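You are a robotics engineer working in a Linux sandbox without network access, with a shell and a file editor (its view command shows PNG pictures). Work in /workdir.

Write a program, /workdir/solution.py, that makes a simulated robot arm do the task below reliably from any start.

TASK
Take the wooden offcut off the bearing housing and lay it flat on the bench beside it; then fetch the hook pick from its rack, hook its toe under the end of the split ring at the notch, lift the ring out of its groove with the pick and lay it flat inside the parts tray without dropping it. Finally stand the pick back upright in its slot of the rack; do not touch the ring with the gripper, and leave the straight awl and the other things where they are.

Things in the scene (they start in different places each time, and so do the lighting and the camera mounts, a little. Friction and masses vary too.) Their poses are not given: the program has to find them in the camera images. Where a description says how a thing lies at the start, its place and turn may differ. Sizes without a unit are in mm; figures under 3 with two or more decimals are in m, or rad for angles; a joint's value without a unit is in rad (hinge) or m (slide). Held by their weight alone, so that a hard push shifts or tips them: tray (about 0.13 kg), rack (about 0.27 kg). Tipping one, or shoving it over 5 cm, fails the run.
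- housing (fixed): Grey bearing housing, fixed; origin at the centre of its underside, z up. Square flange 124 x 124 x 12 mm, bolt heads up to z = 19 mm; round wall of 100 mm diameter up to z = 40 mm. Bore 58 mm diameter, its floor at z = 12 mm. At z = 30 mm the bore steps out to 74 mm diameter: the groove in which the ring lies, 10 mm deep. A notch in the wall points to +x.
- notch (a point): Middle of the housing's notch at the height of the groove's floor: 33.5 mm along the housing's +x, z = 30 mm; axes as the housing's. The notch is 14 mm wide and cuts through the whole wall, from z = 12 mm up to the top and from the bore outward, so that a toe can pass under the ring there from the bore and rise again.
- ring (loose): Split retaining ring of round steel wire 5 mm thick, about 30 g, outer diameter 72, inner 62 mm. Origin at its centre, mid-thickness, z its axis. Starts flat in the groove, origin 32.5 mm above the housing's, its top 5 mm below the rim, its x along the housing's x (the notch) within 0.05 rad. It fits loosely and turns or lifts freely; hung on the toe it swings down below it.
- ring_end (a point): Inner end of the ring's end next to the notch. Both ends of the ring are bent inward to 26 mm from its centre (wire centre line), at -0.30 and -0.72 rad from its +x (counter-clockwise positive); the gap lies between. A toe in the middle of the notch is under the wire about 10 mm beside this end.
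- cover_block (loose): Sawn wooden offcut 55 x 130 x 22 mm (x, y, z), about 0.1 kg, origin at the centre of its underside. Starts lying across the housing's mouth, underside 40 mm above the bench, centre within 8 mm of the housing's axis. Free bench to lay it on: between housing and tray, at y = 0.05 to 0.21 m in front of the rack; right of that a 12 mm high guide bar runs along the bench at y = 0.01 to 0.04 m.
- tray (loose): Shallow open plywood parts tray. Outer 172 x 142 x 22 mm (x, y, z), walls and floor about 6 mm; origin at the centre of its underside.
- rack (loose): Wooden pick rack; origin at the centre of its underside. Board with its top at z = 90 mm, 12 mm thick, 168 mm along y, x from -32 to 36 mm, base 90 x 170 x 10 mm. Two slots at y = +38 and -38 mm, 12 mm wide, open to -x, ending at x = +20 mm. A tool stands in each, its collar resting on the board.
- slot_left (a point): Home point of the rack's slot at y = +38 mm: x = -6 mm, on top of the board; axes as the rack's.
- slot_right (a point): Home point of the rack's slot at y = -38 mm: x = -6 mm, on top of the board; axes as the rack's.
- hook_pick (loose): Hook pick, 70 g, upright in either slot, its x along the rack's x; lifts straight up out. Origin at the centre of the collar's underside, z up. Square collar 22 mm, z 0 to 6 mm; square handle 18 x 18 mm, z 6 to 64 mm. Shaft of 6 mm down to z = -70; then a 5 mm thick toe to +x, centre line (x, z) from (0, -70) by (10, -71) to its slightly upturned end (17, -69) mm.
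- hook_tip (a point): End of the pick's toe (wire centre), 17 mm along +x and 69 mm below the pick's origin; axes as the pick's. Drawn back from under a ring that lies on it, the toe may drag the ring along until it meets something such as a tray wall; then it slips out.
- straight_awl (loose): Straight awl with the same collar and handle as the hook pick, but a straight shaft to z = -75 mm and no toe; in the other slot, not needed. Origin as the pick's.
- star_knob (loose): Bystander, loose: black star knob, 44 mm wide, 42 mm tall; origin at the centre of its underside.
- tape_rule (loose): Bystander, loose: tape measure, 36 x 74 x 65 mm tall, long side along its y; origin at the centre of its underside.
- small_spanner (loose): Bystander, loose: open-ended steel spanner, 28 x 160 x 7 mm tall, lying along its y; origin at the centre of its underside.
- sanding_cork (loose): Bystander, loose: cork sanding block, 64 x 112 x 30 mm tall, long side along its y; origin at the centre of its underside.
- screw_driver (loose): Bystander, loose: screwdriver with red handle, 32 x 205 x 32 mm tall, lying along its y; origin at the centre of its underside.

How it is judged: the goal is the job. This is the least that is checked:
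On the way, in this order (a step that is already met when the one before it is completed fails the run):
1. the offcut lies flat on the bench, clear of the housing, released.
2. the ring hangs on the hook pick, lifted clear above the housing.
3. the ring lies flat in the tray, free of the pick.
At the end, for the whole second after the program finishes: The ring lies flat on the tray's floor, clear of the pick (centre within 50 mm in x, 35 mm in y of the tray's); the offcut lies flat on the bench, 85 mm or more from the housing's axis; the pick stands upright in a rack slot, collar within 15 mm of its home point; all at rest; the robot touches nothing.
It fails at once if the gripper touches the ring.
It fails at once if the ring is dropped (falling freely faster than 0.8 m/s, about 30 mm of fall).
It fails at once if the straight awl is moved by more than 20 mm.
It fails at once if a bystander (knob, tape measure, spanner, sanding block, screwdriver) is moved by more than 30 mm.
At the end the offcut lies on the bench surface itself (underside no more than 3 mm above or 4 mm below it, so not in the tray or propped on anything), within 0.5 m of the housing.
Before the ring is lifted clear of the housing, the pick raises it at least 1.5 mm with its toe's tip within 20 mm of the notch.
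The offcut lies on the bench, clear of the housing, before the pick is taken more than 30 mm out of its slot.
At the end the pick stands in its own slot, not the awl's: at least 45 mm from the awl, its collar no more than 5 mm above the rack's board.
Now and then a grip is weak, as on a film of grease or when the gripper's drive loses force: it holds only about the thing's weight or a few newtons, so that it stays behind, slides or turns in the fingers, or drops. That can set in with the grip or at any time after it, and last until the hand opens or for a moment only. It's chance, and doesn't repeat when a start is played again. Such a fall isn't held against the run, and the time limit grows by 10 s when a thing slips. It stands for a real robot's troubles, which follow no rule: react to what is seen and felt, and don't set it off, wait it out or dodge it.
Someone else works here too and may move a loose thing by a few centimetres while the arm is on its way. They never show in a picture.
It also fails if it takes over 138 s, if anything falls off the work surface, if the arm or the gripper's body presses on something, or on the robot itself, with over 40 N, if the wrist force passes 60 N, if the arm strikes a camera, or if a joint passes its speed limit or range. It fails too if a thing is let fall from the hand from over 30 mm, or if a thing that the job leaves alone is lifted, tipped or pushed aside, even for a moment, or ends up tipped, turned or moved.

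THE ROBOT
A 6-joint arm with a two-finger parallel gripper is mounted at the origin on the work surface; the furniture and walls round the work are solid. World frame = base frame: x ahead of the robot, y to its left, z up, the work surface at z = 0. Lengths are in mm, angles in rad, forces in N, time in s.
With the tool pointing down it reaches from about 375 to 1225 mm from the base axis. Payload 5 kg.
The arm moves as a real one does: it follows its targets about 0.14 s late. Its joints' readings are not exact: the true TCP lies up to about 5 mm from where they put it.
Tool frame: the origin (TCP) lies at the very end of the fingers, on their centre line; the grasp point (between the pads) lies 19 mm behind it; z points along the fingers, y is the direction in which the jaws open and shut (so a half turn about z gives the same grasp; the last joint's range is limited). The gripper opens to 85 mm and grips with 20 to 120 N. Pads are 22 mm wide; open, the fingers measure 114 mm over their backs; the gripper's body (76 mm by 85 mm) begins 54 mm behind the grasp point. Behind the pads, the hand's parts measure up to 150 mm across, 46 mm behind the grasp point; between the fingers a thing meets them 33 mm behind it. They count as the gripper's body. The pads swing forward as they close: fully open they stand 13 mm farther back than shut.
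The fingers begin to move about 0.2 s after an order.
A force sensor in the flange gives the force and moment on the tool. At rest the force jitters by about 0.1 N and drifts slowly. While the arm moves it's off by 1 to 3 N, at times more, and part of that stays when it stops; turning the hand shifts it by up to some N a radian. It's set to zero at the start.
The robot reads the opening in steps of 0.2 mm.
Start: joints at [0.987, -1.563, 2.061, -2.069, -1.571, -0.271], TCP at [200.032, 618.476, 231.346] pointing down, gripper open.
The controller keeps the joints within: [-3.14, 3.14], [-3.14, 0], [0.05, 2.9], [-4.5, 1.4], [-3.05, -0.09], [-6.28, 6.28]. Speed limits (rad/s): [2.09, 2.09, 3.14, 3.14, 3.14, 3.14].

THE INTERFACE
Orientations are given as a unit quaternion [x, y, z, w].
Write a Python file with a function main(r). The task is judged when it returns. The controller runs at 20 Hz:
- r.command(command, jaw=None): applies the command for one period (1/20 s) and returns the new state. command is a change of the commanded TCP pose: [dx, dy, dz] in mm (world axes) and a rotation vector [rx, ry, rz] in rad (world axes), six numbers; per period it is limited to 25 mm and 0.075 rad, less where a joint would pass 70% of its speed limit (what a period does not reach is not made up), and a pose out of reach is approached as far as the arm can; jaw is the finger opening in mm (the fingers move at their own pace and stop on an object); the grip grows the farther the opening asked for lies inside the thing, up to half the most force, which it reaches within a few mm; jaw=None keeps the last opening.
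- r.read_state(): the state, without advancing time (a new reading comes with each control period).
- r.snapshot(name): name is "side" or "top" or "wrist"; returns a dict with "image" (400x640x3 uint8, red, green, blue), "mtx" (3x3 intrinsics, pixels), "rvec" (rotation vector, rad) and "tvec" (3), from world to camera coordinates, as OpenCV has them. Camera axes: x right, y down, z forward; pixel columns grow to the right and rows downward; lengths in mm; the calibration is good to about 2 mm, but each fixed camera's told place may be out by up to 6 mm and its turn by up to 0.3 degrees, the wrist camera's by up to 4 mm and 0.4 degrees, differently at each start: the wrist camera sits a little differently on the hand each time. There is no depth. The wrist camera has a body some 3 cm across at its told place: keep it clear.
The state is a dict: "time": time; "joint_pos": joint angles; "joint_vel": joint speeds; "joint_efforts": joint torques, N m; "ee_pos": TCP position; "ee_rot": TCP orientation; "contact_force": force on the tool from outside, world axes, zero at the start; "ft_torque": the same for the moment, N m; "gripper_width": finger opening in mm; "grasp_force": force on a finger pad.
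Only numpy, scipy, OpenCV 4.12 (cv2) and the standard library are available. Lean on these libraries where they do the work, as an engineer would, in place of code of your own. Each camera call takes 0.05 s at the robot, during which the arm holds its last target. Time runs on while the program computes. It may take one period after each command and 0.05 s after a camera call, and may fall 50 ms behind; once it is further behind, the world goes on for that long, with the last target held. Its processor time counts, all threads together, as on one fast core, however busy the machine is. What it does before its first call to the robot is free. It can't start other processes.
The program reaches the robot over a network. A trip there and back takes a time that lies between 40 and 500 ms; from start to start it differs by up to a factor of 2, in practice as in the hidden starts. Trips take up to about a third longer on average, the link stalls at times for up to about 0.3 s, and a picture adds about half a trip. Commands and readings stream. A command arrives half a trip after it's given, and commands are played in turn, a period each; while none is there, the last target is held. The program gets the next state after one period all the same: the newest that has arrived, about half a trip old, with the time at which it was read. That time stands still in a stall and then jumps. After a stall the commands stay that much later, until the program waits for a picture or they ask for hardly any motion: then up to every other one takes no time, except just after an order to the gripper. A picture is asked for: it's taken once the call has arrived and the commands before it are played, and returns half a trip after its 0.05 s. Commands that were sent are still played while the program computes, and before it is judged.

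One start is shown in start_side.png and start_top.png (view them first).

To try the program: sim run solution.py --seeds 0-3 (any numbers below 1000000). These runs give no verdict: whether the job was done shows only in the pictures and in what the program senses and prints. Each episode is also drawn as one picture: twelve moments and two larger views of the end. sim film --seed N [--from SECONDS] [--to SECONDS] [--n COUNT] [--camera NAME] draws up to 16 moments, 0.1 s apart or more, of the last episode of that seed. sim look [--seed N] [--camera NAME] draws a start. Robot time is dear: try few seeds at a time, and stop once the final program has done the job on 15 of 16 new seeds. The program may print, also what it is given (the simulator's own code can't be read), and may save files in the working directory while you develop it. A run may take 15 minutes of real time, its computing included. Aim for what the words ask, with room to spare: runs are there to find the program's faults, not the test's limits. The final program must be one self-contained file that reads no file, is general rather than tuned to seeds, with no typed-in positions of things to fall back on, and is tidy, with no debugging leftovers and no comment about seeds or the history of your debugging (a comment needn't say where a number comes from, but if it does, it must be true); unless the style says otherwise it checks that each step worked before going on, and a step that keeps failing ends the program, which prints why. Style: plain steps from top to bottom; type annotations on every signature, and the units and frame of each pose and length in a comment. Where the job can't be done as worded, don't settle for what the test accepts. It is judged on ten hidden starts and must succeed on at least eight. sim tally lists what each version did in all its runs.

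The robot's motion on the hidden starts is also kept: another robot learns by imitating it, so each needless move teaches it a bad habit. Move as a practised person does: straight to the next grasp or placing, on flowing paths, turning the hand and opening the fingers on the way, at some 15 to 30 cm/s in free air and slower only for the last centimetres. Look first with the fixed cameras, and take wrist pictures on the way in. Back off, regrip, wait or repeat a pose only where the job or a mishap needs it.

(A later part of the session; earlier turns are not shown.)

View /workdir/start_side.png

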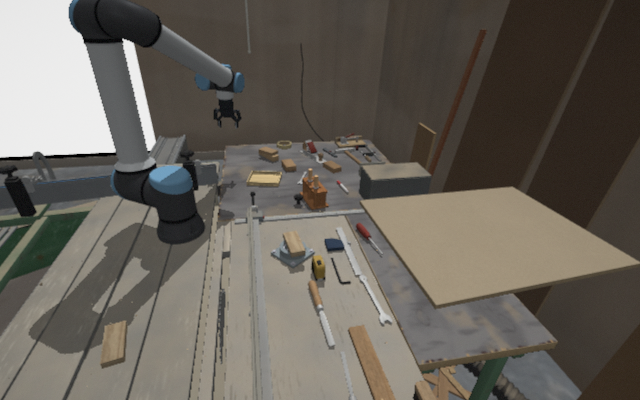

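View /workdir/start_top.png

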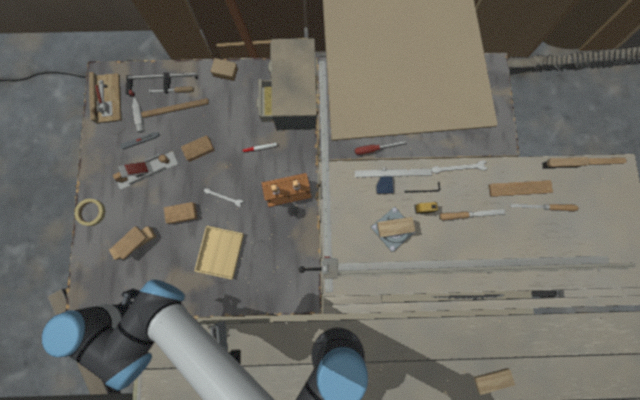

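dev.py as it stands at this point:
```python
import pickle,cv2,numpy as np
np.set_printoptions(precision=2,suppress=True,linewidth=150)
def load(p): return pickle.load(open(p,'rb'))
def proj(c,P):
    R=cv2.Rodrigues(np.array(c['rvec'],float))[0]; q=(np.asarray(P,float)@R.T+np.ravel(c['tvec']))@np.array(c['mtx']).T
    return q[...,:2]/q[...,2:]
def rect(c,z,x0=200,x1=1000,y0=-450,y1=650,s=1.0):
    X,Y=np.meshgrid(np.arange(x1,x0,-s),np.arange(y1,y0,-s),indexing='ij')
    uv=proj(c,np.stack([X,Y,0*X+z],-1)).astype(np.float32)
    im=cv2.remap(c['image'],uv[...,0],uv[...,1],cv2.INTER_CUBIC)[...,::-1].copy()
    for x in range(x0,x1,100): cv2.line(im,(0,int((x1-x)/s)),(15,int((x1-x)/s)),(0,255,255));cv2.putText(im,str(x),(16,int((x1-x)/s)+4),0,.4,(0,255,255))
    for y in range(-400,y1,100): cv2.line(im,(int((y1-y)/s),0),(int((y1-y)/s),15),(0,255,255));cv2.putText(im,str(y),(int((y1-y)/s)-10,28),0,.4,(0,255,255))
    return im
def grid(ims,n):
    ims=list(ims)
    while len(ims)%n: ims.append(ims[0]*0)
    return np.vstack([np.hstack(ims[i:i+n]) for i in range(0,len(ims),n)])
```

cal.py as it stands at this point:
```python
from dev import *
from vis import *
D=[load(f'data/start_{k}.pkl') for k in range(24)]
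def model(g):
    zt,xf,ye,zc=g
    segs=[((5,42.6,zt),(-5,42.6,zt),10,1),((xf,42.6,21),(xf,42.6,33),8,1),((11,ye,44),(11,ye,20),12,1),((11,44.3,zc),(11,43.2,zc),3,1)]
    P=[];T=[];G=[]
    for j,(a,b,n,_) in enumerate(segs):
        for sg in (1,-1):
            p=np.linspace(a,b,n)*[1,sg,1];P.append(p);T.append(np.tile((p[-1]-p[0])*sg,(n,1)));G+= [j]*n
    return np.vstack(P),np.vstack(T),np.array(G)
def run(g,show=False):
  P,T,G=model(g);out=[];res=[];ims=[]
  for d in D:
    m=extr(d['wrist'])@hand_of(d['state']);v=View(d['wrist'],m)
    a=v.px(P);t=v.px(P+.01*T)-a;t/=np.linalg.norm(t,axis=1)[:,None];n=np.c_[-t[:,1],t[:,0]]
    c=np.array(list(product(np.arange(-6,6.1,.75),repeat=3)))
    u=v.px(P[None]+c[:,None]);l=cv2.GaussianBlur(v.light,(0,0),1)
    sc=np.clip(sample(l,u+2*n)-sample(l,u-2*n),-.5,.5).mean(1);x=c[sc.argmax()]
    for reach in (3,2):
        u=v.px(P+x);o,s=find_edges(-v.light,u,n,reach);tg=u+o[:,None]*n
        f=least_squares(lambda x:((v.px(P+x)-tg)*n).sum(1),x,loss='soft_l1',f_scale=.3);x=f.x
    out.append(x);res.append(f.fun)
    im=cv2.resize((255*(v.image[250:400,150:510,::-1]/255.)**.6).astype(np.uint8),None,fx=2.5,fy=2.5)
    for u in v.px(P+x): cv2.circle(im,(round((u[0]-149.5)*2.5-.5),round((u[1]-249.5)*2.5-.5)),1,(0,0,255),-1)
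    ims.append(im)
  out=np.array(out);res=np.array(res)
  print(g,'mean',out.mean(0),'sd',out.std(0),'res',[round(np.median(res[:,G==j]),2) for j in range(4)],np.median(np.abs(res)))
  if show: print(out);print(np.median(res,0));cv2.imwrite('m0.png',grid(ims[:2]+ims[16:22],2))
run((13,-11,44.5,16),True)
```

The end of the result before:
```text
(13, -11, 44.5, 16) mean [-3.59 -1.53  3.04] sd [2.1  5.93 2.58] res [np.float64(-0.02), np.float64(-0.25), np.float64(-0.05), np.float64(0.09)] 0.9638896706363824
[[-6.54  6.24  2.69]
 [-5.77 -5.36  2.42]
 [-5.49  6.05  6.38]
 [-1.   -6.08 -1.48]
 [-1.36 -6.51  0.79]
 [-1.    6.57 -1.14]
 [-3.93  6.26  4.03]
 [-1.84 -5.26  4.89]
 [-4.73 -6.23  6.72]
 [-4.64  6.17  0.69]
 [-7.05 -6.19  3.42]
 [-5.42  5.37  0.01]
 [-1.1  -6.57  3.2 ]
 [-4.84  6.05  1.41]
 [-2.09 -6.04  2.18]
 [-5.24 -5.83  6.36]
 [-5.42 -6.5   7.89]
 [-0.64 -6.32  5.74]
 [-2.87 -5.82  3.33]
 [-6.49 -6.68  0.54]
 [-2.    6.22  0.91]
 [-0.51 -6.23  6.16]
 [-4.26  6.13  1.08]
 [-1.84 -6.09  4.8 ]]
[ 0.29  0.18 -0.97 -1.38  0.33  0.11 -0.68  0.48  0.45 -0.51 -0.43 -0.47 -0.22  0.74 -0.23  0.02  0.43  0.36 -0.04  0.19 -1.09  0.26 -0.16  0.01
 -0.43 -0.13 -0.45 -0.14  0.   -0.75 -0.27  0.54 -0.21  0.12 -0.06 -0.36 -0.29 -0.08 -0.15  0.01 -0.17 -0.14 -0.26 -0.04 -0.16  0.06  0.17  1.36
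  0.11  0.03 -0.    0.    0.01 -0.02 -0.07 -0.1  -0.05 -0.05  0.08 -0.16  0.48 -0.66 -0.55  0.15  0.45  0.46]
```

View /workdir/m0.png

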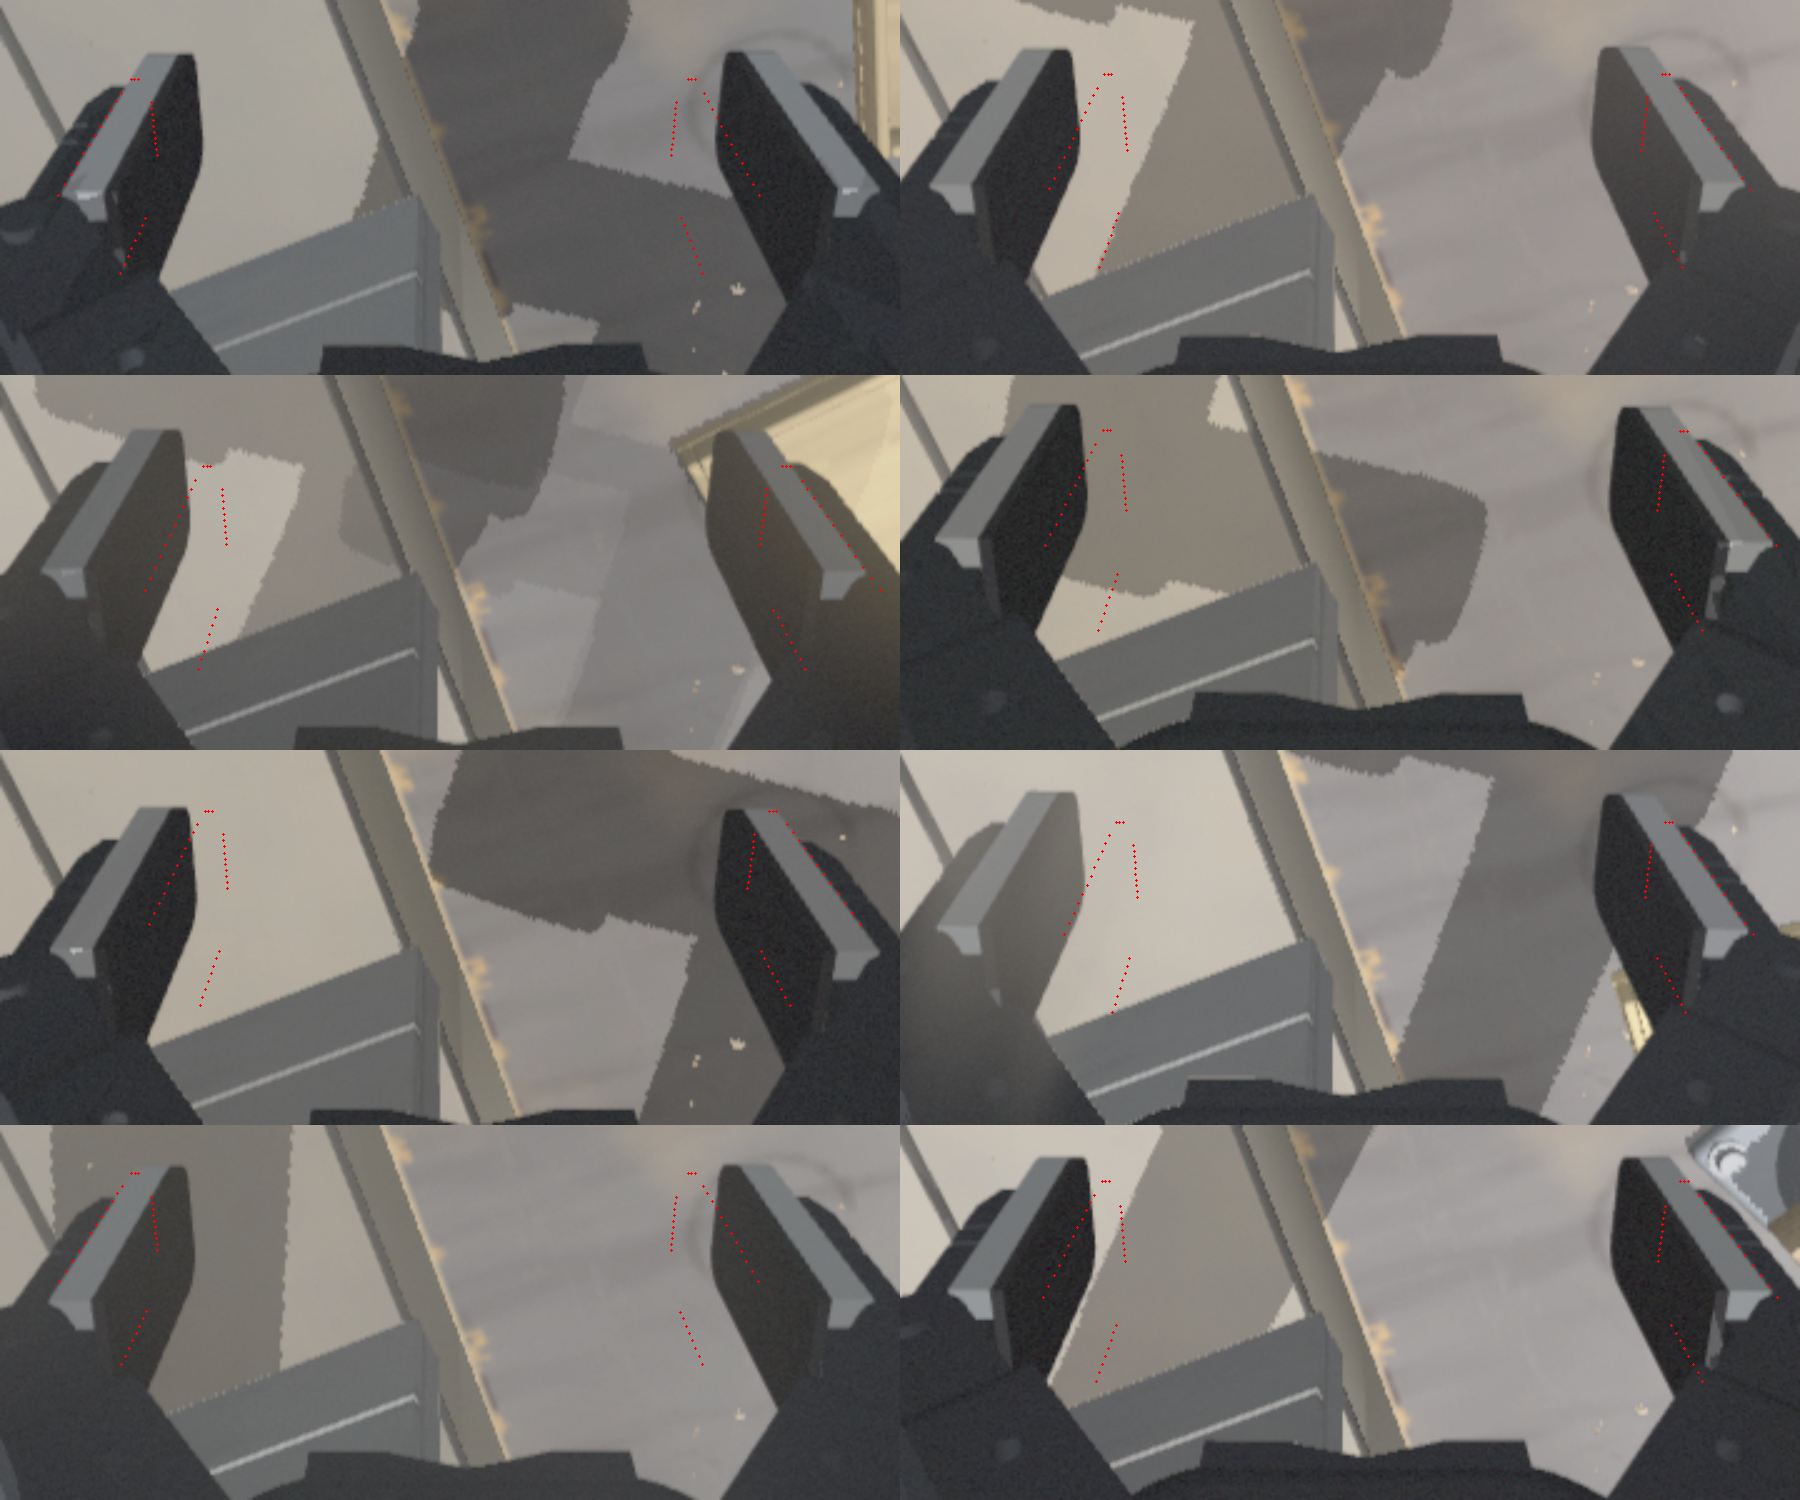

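```bash
cd /workdir; sed -i 's/n=np.c_\[-t\[:,1\],t\[:,0\]\]/n=np.c_[t[:,1],-t[:,0]]/' cal.py; python3 cal.py
```

View /workdir/m0.png

```text
(13, -11, 44.5, 16) mean [-1.09  0.15  1.31] sd [1.57 1.42 1.64] res [np.float64(0.04), np.float64(1.15), np.float64(0.29), np.float64(-0.17)] 0.31794757928648754
[[-2.56 -1.27  1.76]
 [-2.04  2.68  1.04]
 [-3.62 -0.52  0.29]
 [-0.24 -0.11  2.04]
 [ 0.18 -0.08 -2.66]
 [ 2.08 -0.93 -1.16]
 [-0.58 -1.24  3.45]
 [-0.65  1.08  1.54]
 [-1.56  1.42  1.54]
 [-0.51 -1.62  1.27]
 [-2.97  2.52 -1.46]
 [-3.76 -1.12 -0.64]
 [ 0.78  0.3   2.95]
 [-0.63 -1.98  2.02]
 [-2.24 -0.94  1.02]
 [ 0.28  3.6   2.78]
 [-2.47  0.68  2.5 ]
 [ 1.81  0.68  3.  ]
 [-2.83 -0.53  3.18]
 [-1.57  2.08  0.3 ]
 [-0.27 -0.21  1.9 ]
 [ 0.72 -0.11  1.52]
 [-2.14 -0.52 -0.6 ]
 [-1.35 -0.35  3.9 ]]
[ 0.06  0.05  0.15  0.02  0.09  0.05  0.07  0.07  0.07  0.12 -0.03 -0.    0.01 -0.03  0.01 -0.01  0.03  0.09  0.02  0.01  1.06  1.09  1.08  1.07
  1.15  1.03  1.26  1.14  1.16  1.15  1.12  1.17  1.24  1.22  1.35  1.21  0.31  0.27  0.33  0.32  0.36  0.31  0.31  0.34  0.37  0.35  0.36  0.35
  0.16  0.24  0.12  0.31  0.17  0.22  0.23  0.2   0.26  0.31  0.28  0.29 -0.05 -0.16 -0.15  0.02 -0.36 -0.24]
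```

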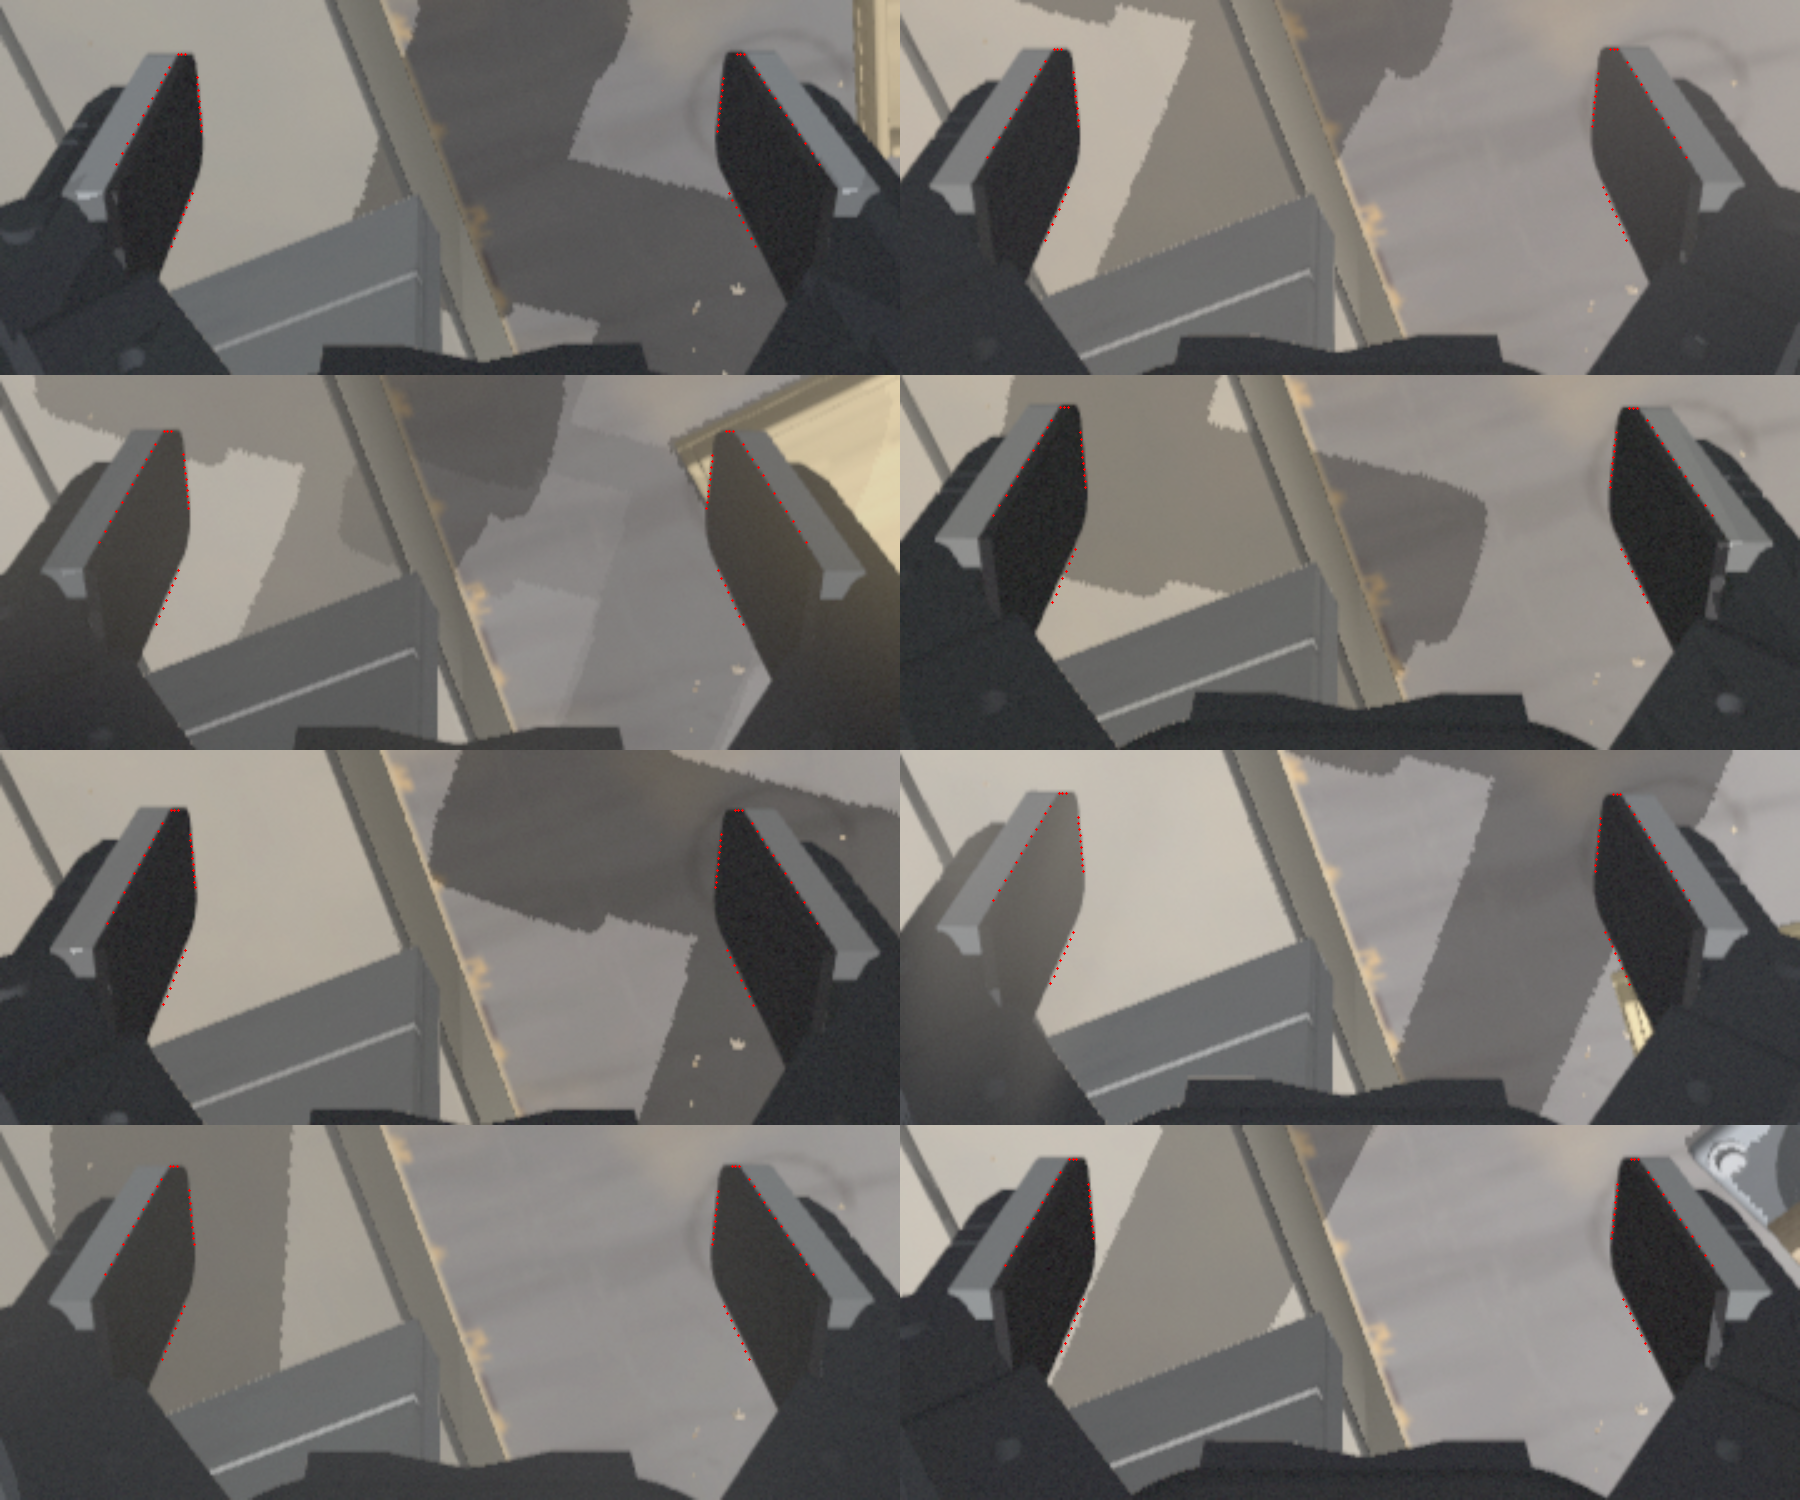

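```bash
cd /workdir; sed -i 's/find_edges(-v.light/find_edges(-np.exp(v.light)/; $d' cal.py; cat >> cal.py <<'E'
run((13,-11,44.5,16))
run((13,-10,44.5,16))
run((14,-10,44.5,17))
run((14,-10.5,44.8,17.5))
run((14,-10.5,44.6,18))
run((14,-11,44.8,18))
E
python3 cal.py
```

```text
(13, -11, 44.5, 16) mean [-0.96  0.13  0.85] sd [1.57 1.42 1.67] res [np.float64(-0.01), np.float64(0.55), np.float64(0.14), np.float64(0.08)] 0.2336614809876958
(13, -10, 44.5, 16) mean [-1.13  0.13  0.76] sd [1.58 1.42 1.65] res [np.float64(0.04), np.float64(-0.39), np.float64(-0.08), np.float64(-0.14)] 0.1906413531054976
(14, -10, 44.5, 17) mean [-1.13  0.13 -0.24] sd [1.58 1.42 1.65] res [np.float64(0.03), np.float64(-0.39), np.float64(-0.08), np.float64(-0.15)] 0.18536651821608763
(14, -10.5, 44.8, 17.5) mean [-1.31  0.12 -0.4 ] sd [1.58 1.42 1.67] res [np.float64(0.16), np.float64(0.37), np.float64(0.33), np.float64(-0.97)] 0.3219503503188796
(14, -10.5, 44.6, 18) mean [-1.09  0.12 -0.43] sd [1.57 1.42 1.67] res [np.float64(0.18), np.float64(0.12), np.float64(0.2), np.float64(-0.99)] 0.2008728066616679
(14, -11, 44.8, 18) mean [-1.22  0.12 -0.38] sd [1.57 1.42 1.67] res [np.float64(0.16), np.float64(0.86), np.float64(0.44), np.float64(-1.4)] 0.450669964535798
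```

```bash
cd /workdir; python3 -c "
from dev import *
log,p=load('data/ex0.pkl')
for b,s in log:
  if 8.7<s['time']<17.6 or 40<s['time']: print(round(s['time'],2),b[:3],s['ee_pos'],round(s['gripper_width'],1),round(s['grasp_force'],1),s['contact_force'],s['ft_torque'])
" | awk 'NR<75 || (NR%3==0)'
```

```text
8.8 [ 446.   -137.     99.42] [ 446.   -136.99  100.01] 85.4 0.0 [ 3.31 -1.13  0.3 ] [-0.05 -0.11 -0.03]
8.85 [ 446.   -137.     97.77] [ 446.   -136.99  100.  ] 85.4 0.0 [ 3.33 -1.02  0.15] [-0.04 -0.11 -0.02]
8.9 [ 446.  -137.    95.2] [ 446.   -136.99  100.  ] 85.4 0.0 [ 3.06 -1.04  0.06] [-0.05 -0.1  -0.01]
8.94 [ 446.   -137.     91.88] [ 446.   -137.    100.01] 85.4 0.0 [ 3.48 -1.11  0.17] [-0.04 -0.1   0.  ]
8.97 [ 446.   -137.     87.94] [ 446.   -137.    100.01] 85.4 0.0 [ 3.33 -1.33  0.17] [-0.04 -0.11 -0.01]
9.05 [ 446.   -137.     83.55] [ 446. -137.  100.] 85.4 0.0 [ 3.26 -1.22  0.1 ] [-0.04 -0.11 -0.03]
9.1 [ 446.   -137.     78.85] [ 446.   -136.99   99.98] 85.4 0.0 [ 3.15 -0.81  0.38] [-0.05 -0.1  -0.01]
9.15 [ 446. -137.   74.] [ 446.02 -137.01   99.8 ] 85.4 0.0 [ 3.34 -1.05  0.61] [-0.03 -0.1  -0.01]
9.18 [ 446.   -137.     69.15] [ 446.05 -137.02   99.47] 85.4 0.0 [ 3.12 -1.14  0.84] [-0.05 -0.1  -0.02]
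9.25 [ 446.   -137.     64.45] [ 446.1  -137.06   97.91] 85.4 0.0 [ 3.21 -1.1   1.02] [-0.04 -0.1  -0.  ]
9.29 [ 446.   -137.     60.06] [ 446.12 -137.08   96.22] 85.4 0.0 [ 3.76 -1.26  0.35] [-0.06 -0.11 -0.02]
9.34 [ 446.   -137.     56.12] [ 446.14 -137.09   93.54] 85.4 0.0 [ 3.82 -0.81  0.6 ] [-0.04 -0.11 -0.02]
9.39 [ 446.  -137.    52.8] [ 446.14 -137.09   90.18] 85.4 0.0 [ 2.41 -1.14  1.  ] [-0.04 -0.11 -0.01]
9.44 [ 446.   -137.     50.23] [ 446.14 -137.09   86.27] 85.4 0.0 [ 2.92 -0.66  1.6 ] [-0.04 -0.1  -0.02]
9.45 [ 446.   -137.     48.58] [ 446.14 -137.09   85.57] 85.4 0.0 [ 3.37 -1.    1.04] [-0.05 -0.1  -0.02]
9.55 [ 446. -137.   48.] [ 446.12 -137.08   76.58] 85.4 0.0 [ 3.43 -1.05  0.01] [-0.05 -0.12 -0.  ]
9.6 [ 446. -137.   48.] [ 446.09 -137.06   71.88] 85.4 0.0 [ 4.29 -1.81  1.39] [-0.06 -0.1  -0.02]
9.65 [ 446. -137.   48.] [ 446.07 -137.05   67.26] 85.4 0.0 [ 3.8  -2.    0.54] [-0.05 -0.1  -0.01]
9.7 [ 446. -137.   48.] [ 446.03 -137.02   62.9 ] 85.4 0.0 [ 3.42 -1.02 -0.5 ] [-0.05 -0.11 -0.02]
9.73 [ 446. -137.   48.] [ 445.98 -136.99   60.37] 85.4 0.0 [ 3.3  -1.08 -0.19] [-0.04 -0.11 -0.01]
10.3 [ 446. -137.   48.] [ 446.   -136.99   48.01] 85.4 0.0 [ 3.25 -1.17  0.48] [-0.03 -0.1  -0.01]
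10.34 [ 446. -137.   48.] [ 446.   -136.99   48.  ] 85.4 0.0 [ 3.27 -1.04  0.32] [-0.04 -0.11 -0.03]
10.4 [ 446. -137.   48.] [ 445.99 -136.99   48.  ] 85.4 0.0 [ 3.17 -1.01  0.29] [-0.05 -0.1  -0.02]
10.46 [ 446. -137.   48.] [ 446. -137.   48.] 85.4 0.0 [ 3.21 -1.15  0.57] [-0.04 -0.1  -0.02]
10.51 [ 446. -137.   48.] [ 446.   -136.99   48.  ] 85.4 0.0 [ 3.27 -0.92  0.38] [-0.06 -0.09 -0.02]
10.55 [ 446. -137.   48.] [ 446. -137.   48.] 85.4 0.0 [ 3.38 -0.86  0.33] [-0.06 -0.1  -0.02]
10.6 [ 446. -137.   48.] [ 446. -137.   48.] 85.4 0.0 [ 3.55 -0.91  0.63] [-0.04 -0.12 -0.02]
10.66 [ 446. -137.   48.] [ 446.   -136.99   48.  ] 85.4 0.0 [ 3.51 -1.18  0.33] [-0.04 -0.1  -0.03]
10.71 [ 446. -137.   48.] [ 446.01 -137.     48.01] 85.4 0.0 [ 3.16 -1.04  0.14] [-0.05 -0.11 -0.01]
10.76 [ 446. -137.   48.] [ 446.01 -137.     48.  ] 85.4 0.0 [ 3.16 -1.23  0.3 ] [-0.05 -0.1  -0.02]
10.8 [ 446. -137.   48.] [ 446.   -136.99   48.  ] 80.8 0.0 [ 3.22 -0.95  0.18] [-0.04 -0.11 -0.02]
10.83 [ 446. -137.   48.] [ 446.   -137.     48.01] 76.5 0.0 [ 3.17 -1.12  0.37] [-0.04 -0.11 -0.02]
10.91 [ 446. -137.   48.] [ 446.   -136.99   48.  ] 66.2 0.0 [ 3.55 -0.99  0.4 ] [-0.03 -0.1  -0.03]
10.95 [ 446. -137.   48.] [ 446.01 -137.     48.01] 60.2 0.3 [ 4.5  -1.77  1.51] [-0.21 -0.33 -0.02]
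10.99 [ 446. -137.   48.] [ 446.06 -137.04   48.05] 54.2 42.6 [-9.75  8.39 58.88] [2.4  3.19 0.3 ]
11.05 [ 446. -137.   48.] [ 446.61 -137.47   48.59] 53.5 60.4 [ 2.24  0.11 13.1 ] [ 0.34  0.26 -0.05]
11.11 [ 446. -137.   48.] [ 446.61 -137.47   48.59] 53.5 60.3 [ 2.09  0.01 12.63] [ 0.28  0.21 -0.02]
11.16 [ 446. -137.   48.] [ 446.6  -137.46   48.58] 53.5 60.3 [ 2.1  -0.11 12.72] [ 0.29  0.21 -0.04]
11.21 [ 446. -137.   48.] [ 446.61 -137.46   48.58] 53.5 60.3 [ 2.36 -0.03 12.55] [ 0.3   0.2  -0.03]
11.26 [ 446. -137.   48.] [ 446.61 -137.46   48.59] 53.5 60.3 [ 2.26 -0.32 12.63] [ 0.31  0.21 -0.03]
11.8 [ 446.   -137.     50.47] [ 446.61 -137.47   48.59] 53.5 60.3 [ 2.57  0.   12.78] [ 0.32  0.19 -0.03]
11.87 [ 446.   -137.     57.09] [ 446.61 -137.47   48.59] 53.5 60.3 [ 2.1  -0.29 12.84] [ 0.3   0.21 -0.02]
11.91 [ 446.   -137.     66.67] [ 446.61 -137.47   48.59] 53.5 60.3 [ 2.17 -0.21 12.82] [ 0.3   0.2  -0.03]
11.96 [ 446.   -137.     78.02] [ 446.61 -137.46   48.59] 53.5 60.3 [ 2.44 -0.09 12.63] [ 0.3   0.2  -0.03]
12.02 [ 446.   -137.     89.98] [ 446.61 -137.46   48.59] 53.5 60.3 [ 2.46  0.   12.48] [ 0.32  0.2  -0.03]
12.07 [ 446.   -137.    101.33] [ 446.61 -137.47   48.59] 53.5 60.3 [ 2.62 -0.39 12.67] [ 0.3   0.21 -0.03]
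12.12 [ 446.   -137.    110.91] [ 446.57 -137.43   48.66] 53.5 61.5 [ 5.   -1.82  4.34] [-0.17 -0.44 -0.04]
12.16 [ 446.   -137.    117.53] [ 446.22 -137.18   49.03] 53.5 62.6 [ 3.14 -0.71 -2.94] [-0.03 -0.09 -0.02]
12.22 [ 446. -137.  120.] [ 445.79 -136.85   51.67] 53.5 62.6 [ 3.03 -1.31 -2.65] [-0.03 -0.1  -0.01]
12.77 [ 445.94 -136.41  120.  ] [ 446.08 -137.04  119.5 ] 53.5 62.6 [ 3.25 -1.04 -1.22] [-0.04 -0.12 -0.  ]
12.8 [ 445.75 -134.67  120.  ] [ 446.03 -137.01  119.67] 53.5 62.6 [ 3.35 -0.67 -1.31] [-0.03 -0.13 -0.02]
12.84 [ 445.45 -131.85  120.  ] [ 445.99 -136.98  119.79] 53.5 62.6 [ 3.41 -0.95 -1.28] [-0.05 -0.12 -0.04]
12.91 [ 445.04 -128.    120.  ] [ 445.97 -136.97  119.88] 53.5 62.6 [ 3.39 -1.16 -1.55] [-0.05 -0.12 -0.02]
12.97 [ 444.52 -123.19  120.  ] [ 445.94 -136.95  119.9 ] 53.5 62.6 [ 3.44 -1.27 -1.28] [-0.05 -0.12 -0.03]
13.01 [ 443.91 -117.46  120.  ] [ 445.94 -136.94  119.91] 53.5 62.6 [ 3.69 -1.23 -1.36] [-0.05 -0.13 -0.01]
13.07 [ 443.21 -110.88  120.  ] [ 445.94 -136.92  119.92] 53.5 62.6 [ 3.73 -1.04 -1.44] [-0.07 -0.13 -0.  ]
13.11 [ 442.42 -103.52  120.  ] [ 445.94 -136.75  119.92] 53.5 62.6 [ 3.54 -1.18 -1.59] [-0.1  -0.13 -0.02]
13.16 [441.56 -95.41 120.  ] [ 445.88 -136.24  119.93] 53.5 62.6 [ 3.55 -1.73 -1.23] [-0.12 -0.13 -0.02]
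13.22 [440.62 -86.64 120.  ] [ 445.73 -134.68  119.94] 53.5 62.6 [ 3.22 -2.07 -1.1 ] [-0.15 -0.13 -0.01]
13.27 [439.62 -77.24 120.  ] [ 445.49 -132.36  119.95] 53.5 62.6 [ 2.78 -1.56 -1.53] [-0.16 -0.13 -0.02]
13.32 [438.55 -67.29 120.  ] [ 445.12 -129.06  119.93] 53.5 62.6 [ 3.49 -2.5  -1.21] [-0.16 -0.1  -0.01]
13.35 [437.44 -56.84 120.  ] [ 444.86 -126.34  119.94] 53.5 62.6 [ 4.05 -2.03 -0.85] [-0.14 -0.11 -0.01]
13.42 [436.27 -45.95 120.  ] [ 444.18 -119.67  119.95] 53.5 62.6 [ 3.7  -1.27 -1.05] [-0.14 -0.1  -0.02]
13.47 [435.07 -34.68 120.  ] [ 443.56 -113.64  119.95] 53.5 62.6 [ 2.64 -1.57 -0.66] [-0.14 -0.11 -0.02]
13.52 [433.83 -23.09 120.  ] [ 442.85 -106.77  119.96] 53.5 62.6 [ 2.64 -0.64 -1.14] [-0.14 -0.11 -0.01]
13.55 [432.56 -11.23 120.  ] [ 442.33 -101.77  119.95] 53.5 62.6 [ 3.   -1.22 -1.22] [-0.13 -0.12 -0.03]
13.61 [431.28   0.83 120.  ] [441.35 -92.25 119.95] 53.5 62.6 [ 3.1  -1.51 -1.84] [-0.14 -0.11 -0.02]
13.65 [429.97  13.04 120.  ] [440.59 -84.9  119.96] 53.5 62.6 [ 2.57 -1.66 -1.75] [-0.11 -0.12 -0.01]
13.72 [428.66  25.34 120.  ] [439.28 -72.26 119.96] 53.5 62.6 [ 2.6  -0.84 -1.63] [-0.09 -0.13 -0.03]
13.76 [427.34  37.66 120.  ] [438.42 -63.88 119.96] 53.5 62.6 [ 3.19 -1.91 -1.04] [-0.12 -0.11 -0.02]
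13.82 [426.03  49.96 120.  ] [437.14 -51.58 119.95] 53.5 62.6 [ 2.45 -2.71 -1.58] [-0.09 -0.13 -0.01]
13.86 [424.72  62.17 120.  ] [436.19 -42.46 119.96] 53.5 62.6 [ 2.28 -1.53 -1.34] [-0.08 -0.12 -0.03]
13.92 [423.44  74.23 120.  ] [434.8  -29.26 119.95] 53.5 62.6 [ 2.2  -2.7  -1.59] [-0.1  -0.11 -0.03]
13.96 [422.17  86.09 120.  ] [433.79 -19.58 119.95] 53.5 62.6 [ 1.26 -1.99  0.33] [-0.08 -0.13 -0.02]
14.0 [420.93  97.68 120.  ] [432.75  -9.73 119.95] 53.5 62.6 [ 2.93 -0.78  0.19] [-0.06 -0.15 -0.02]
14.16 [417.45 130.29 120.  ] [428.7   28.66 119.95] 53.5 62.6 [ 3.14 -0.19 -0.99] [-0.07 -0.12 -0.01]
14.32 [414.44 158.41 120.  ] [424.56  67.19 119.94] 53.5 62.6 [ 2.79 -1.06 -0.64] [-0.05 -0.11 -0.02]
14.47 [412.09 180.46 120.  ] [420.78 101.98 119.93] 53.5 62.6 [ 3.73 -0.67 -0.4 ] [ 0.05 -0.1  -0.02]
14.62 [410.55 194.85 120.  ] [417.43 132.58 119.94] 53.5 62.6 [ 2.96 -1.62 -1.3 ] [-0.01 -0.1  -0.02]
14.77 [410. 200. 120.] [414.44 159.72 119.94] 53.5 62.6 [ 3.36 -0.33  0.01] [ 0.02 -0.1  -0.  ]
14.91 [410.   200.   117.58] [412.18 179.94 119.94] 53.5 62.6 [ 2.31 -1.53 -2.1 ] [ 0.04 -0.11 -0.03]
15.05 [410.   200.   110.93] [410.67 193.31 119.92] 53.5 62.6 [ 2.86 -1.37 -0.54] [ 0.02 -0.11 -0.01]
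15.22 [410.   200.   100.96] [410.01 199.2  119.61] 53.5 62.6 [ 3.34 -1.16 -1.06] [-0.01 -0.11 -0.02]
15.36 [410.   200.    88.57] [409.99 199.91 116.79] 53.5 62.6 [ 3.46 -1.61 -1.19] [-0.05 -0.11 -0.02]
15.51 [410.   200.    74.66] [410.01 200.   110.16] 53.5 62.6 [ 3.22 -1.35 -0.75] [-0.05 -0.12 -0.02]
15.66 [410.   200.    60.15] [410.02 200.02 100.2 ] 53.5 62.6 [ 4.34 -1.52 -1.41] [-0.02 -0.11 -0.02]
15.82 [410.   200.    45.95] [410.03 200.01  87.13] 53.5 62.6 [ 3.37 -1.13 -0.68] [-0.05 -0.11 -0.02]
15.97 [410.   200.    32.95] [410.03 200.01  73.25] 53.5 62.6 [ 3.38 -0.61 -1.39] [-0.03 -0.11 -0.01]
16.11 [410.   200.    22.07] [410.01 200.01  59.65] 53.5 62.6 [ 3.28 -1.22 -0.52] [-0.05 -0.12 -0.02]
16.27 [410.   200.    14.21] [409.99 200.    44.83] 53.5 62.6 [ 3.58 -1.78 -1.13] [-0.03 -0.1  -0.01]
16.4 [410.   200.    10.28] [409.95 200.    33.42] 53.5 62.6 [ 2.29 -1.74 -0.84] [-0.04 -0.11 -0.01]
16.57 [410. 200.  10.] [409.91 199.99  21.57] 53.5 62.6 [ 3.07 -0.79 -1.09] [-0.03 -0.1  -0.02]
16.72 [410. 200.  10.] [409.83 199.98  15.06] 53.5 62.6 [ 3.05 -0.31 -1.03] [-0.03 -0.1  -0.03]
16.86 [410. 200.  10.] [409.88 199.99  11.5 ] 53.5 62.6 [ 3.48 -1.26 -0.92] [-0.05 -0.11 -0.02]
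17.02 [410. 200.  10.] [409.87 199.99  10.1 ] 53.5 62.6 [ 3.41 -1.17 -1.  ] [-0.05 -0.12 -0.02]
17.16 [410. 200.  10.] [409.98 200.    10.01] 69.9 0.0 [ 3.13 -1.19  0.53] [-0.06 -0.1  -0.02]
40.24 [560. 196. 200.] [560.   196.01 200.  ] 84.9 0.0 [-13.27 -14.6   -0.1 ] [-0.52  0.46 -0.11]
40.39 [560. 196. 200.] [560. 196. 200.] 84.9 0.0 [-13.37 -14.66  -0.13] [-0.5   0.46 -0.11]
40.54 [560. 196. 200.] [560. 196. 200.] 84.9 0.0 [-13.49 -14.85   0.01] [-0.51  0.46 -0.11]
40.69 [560. 196. 200.] [560. 196. 200.] 84.9 0.0 [-13.39 -14.72   0.11] [-0.52  0.45 -0.11]
40.84 [560. 196. 200.] [560. 196. 200.] 84.9 0.0 [-13.53 -14.61  -0.03] [-0.52  0.47 -0.11]
40.99 [560. 196. 200.] [560.   196.01 200.  ] 84.9 0.0 [-13.3  -14.75  -0.14] [-0.51  0.47 -0.11]
41.14 [560. 196. 200.] [560.01 196.   200.01] 80.4 0.0 [-13.41 -14.68  -0.12] [-0.51  0.45 -0.12]
41.29 [560. 196. 200.] [560.   196.01 200.  ] 59.8 0.0 [-13.35 -14.71  -0.04] [-0.5   0.47 -0.11]
41.43 [560. 196. 200.] [560. 196. 200.] 38.3 0.0 [-13.21 -14.68  -0.26] [-0.52  0.45 -0.11]
41.58 [560. 196. 200.] [560.   196.01 200.  ] 14.4 0.0 [-13.01 -14.72  -0.15] [-0.51  0.44 -0.12]
42.23 [560. 196. 200.] [560. 196. 200.] 0.0 0.0 [-13.16 -14.58  -0.29] [-0.49  0.45 -0.12]
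42.39 [560. 196. 200.] [560.   196.01 199.99] 0.0 0.0 [-13.2  -14.56  -0.02] [-0.52  0.45 -0.12]
42.54 [560. 196. 200.] [560.   196.01 200.  ] 0.0 0.0 [-13.24 -14.51  -0.11] [-0.51  0.46 -0.12]
42.69 [560. 196. 200.] [560.   196.01 199.99] 14.6 0.0 [-13.32 -14.55   0.05] [-0.51  0.44 -0.11]
42.83 [560. 196. 200.] [560. 196. 200.] 34.6 0.0 [-12.93 -14.76   0.05] [-0.5   0.45 -0.11]
42.98 [560. 196. 200.] [560. 196. 200.] 40.0 0.0 [-13.1  -14.83   0.07] [-0.5   0.46 -0.11]
```

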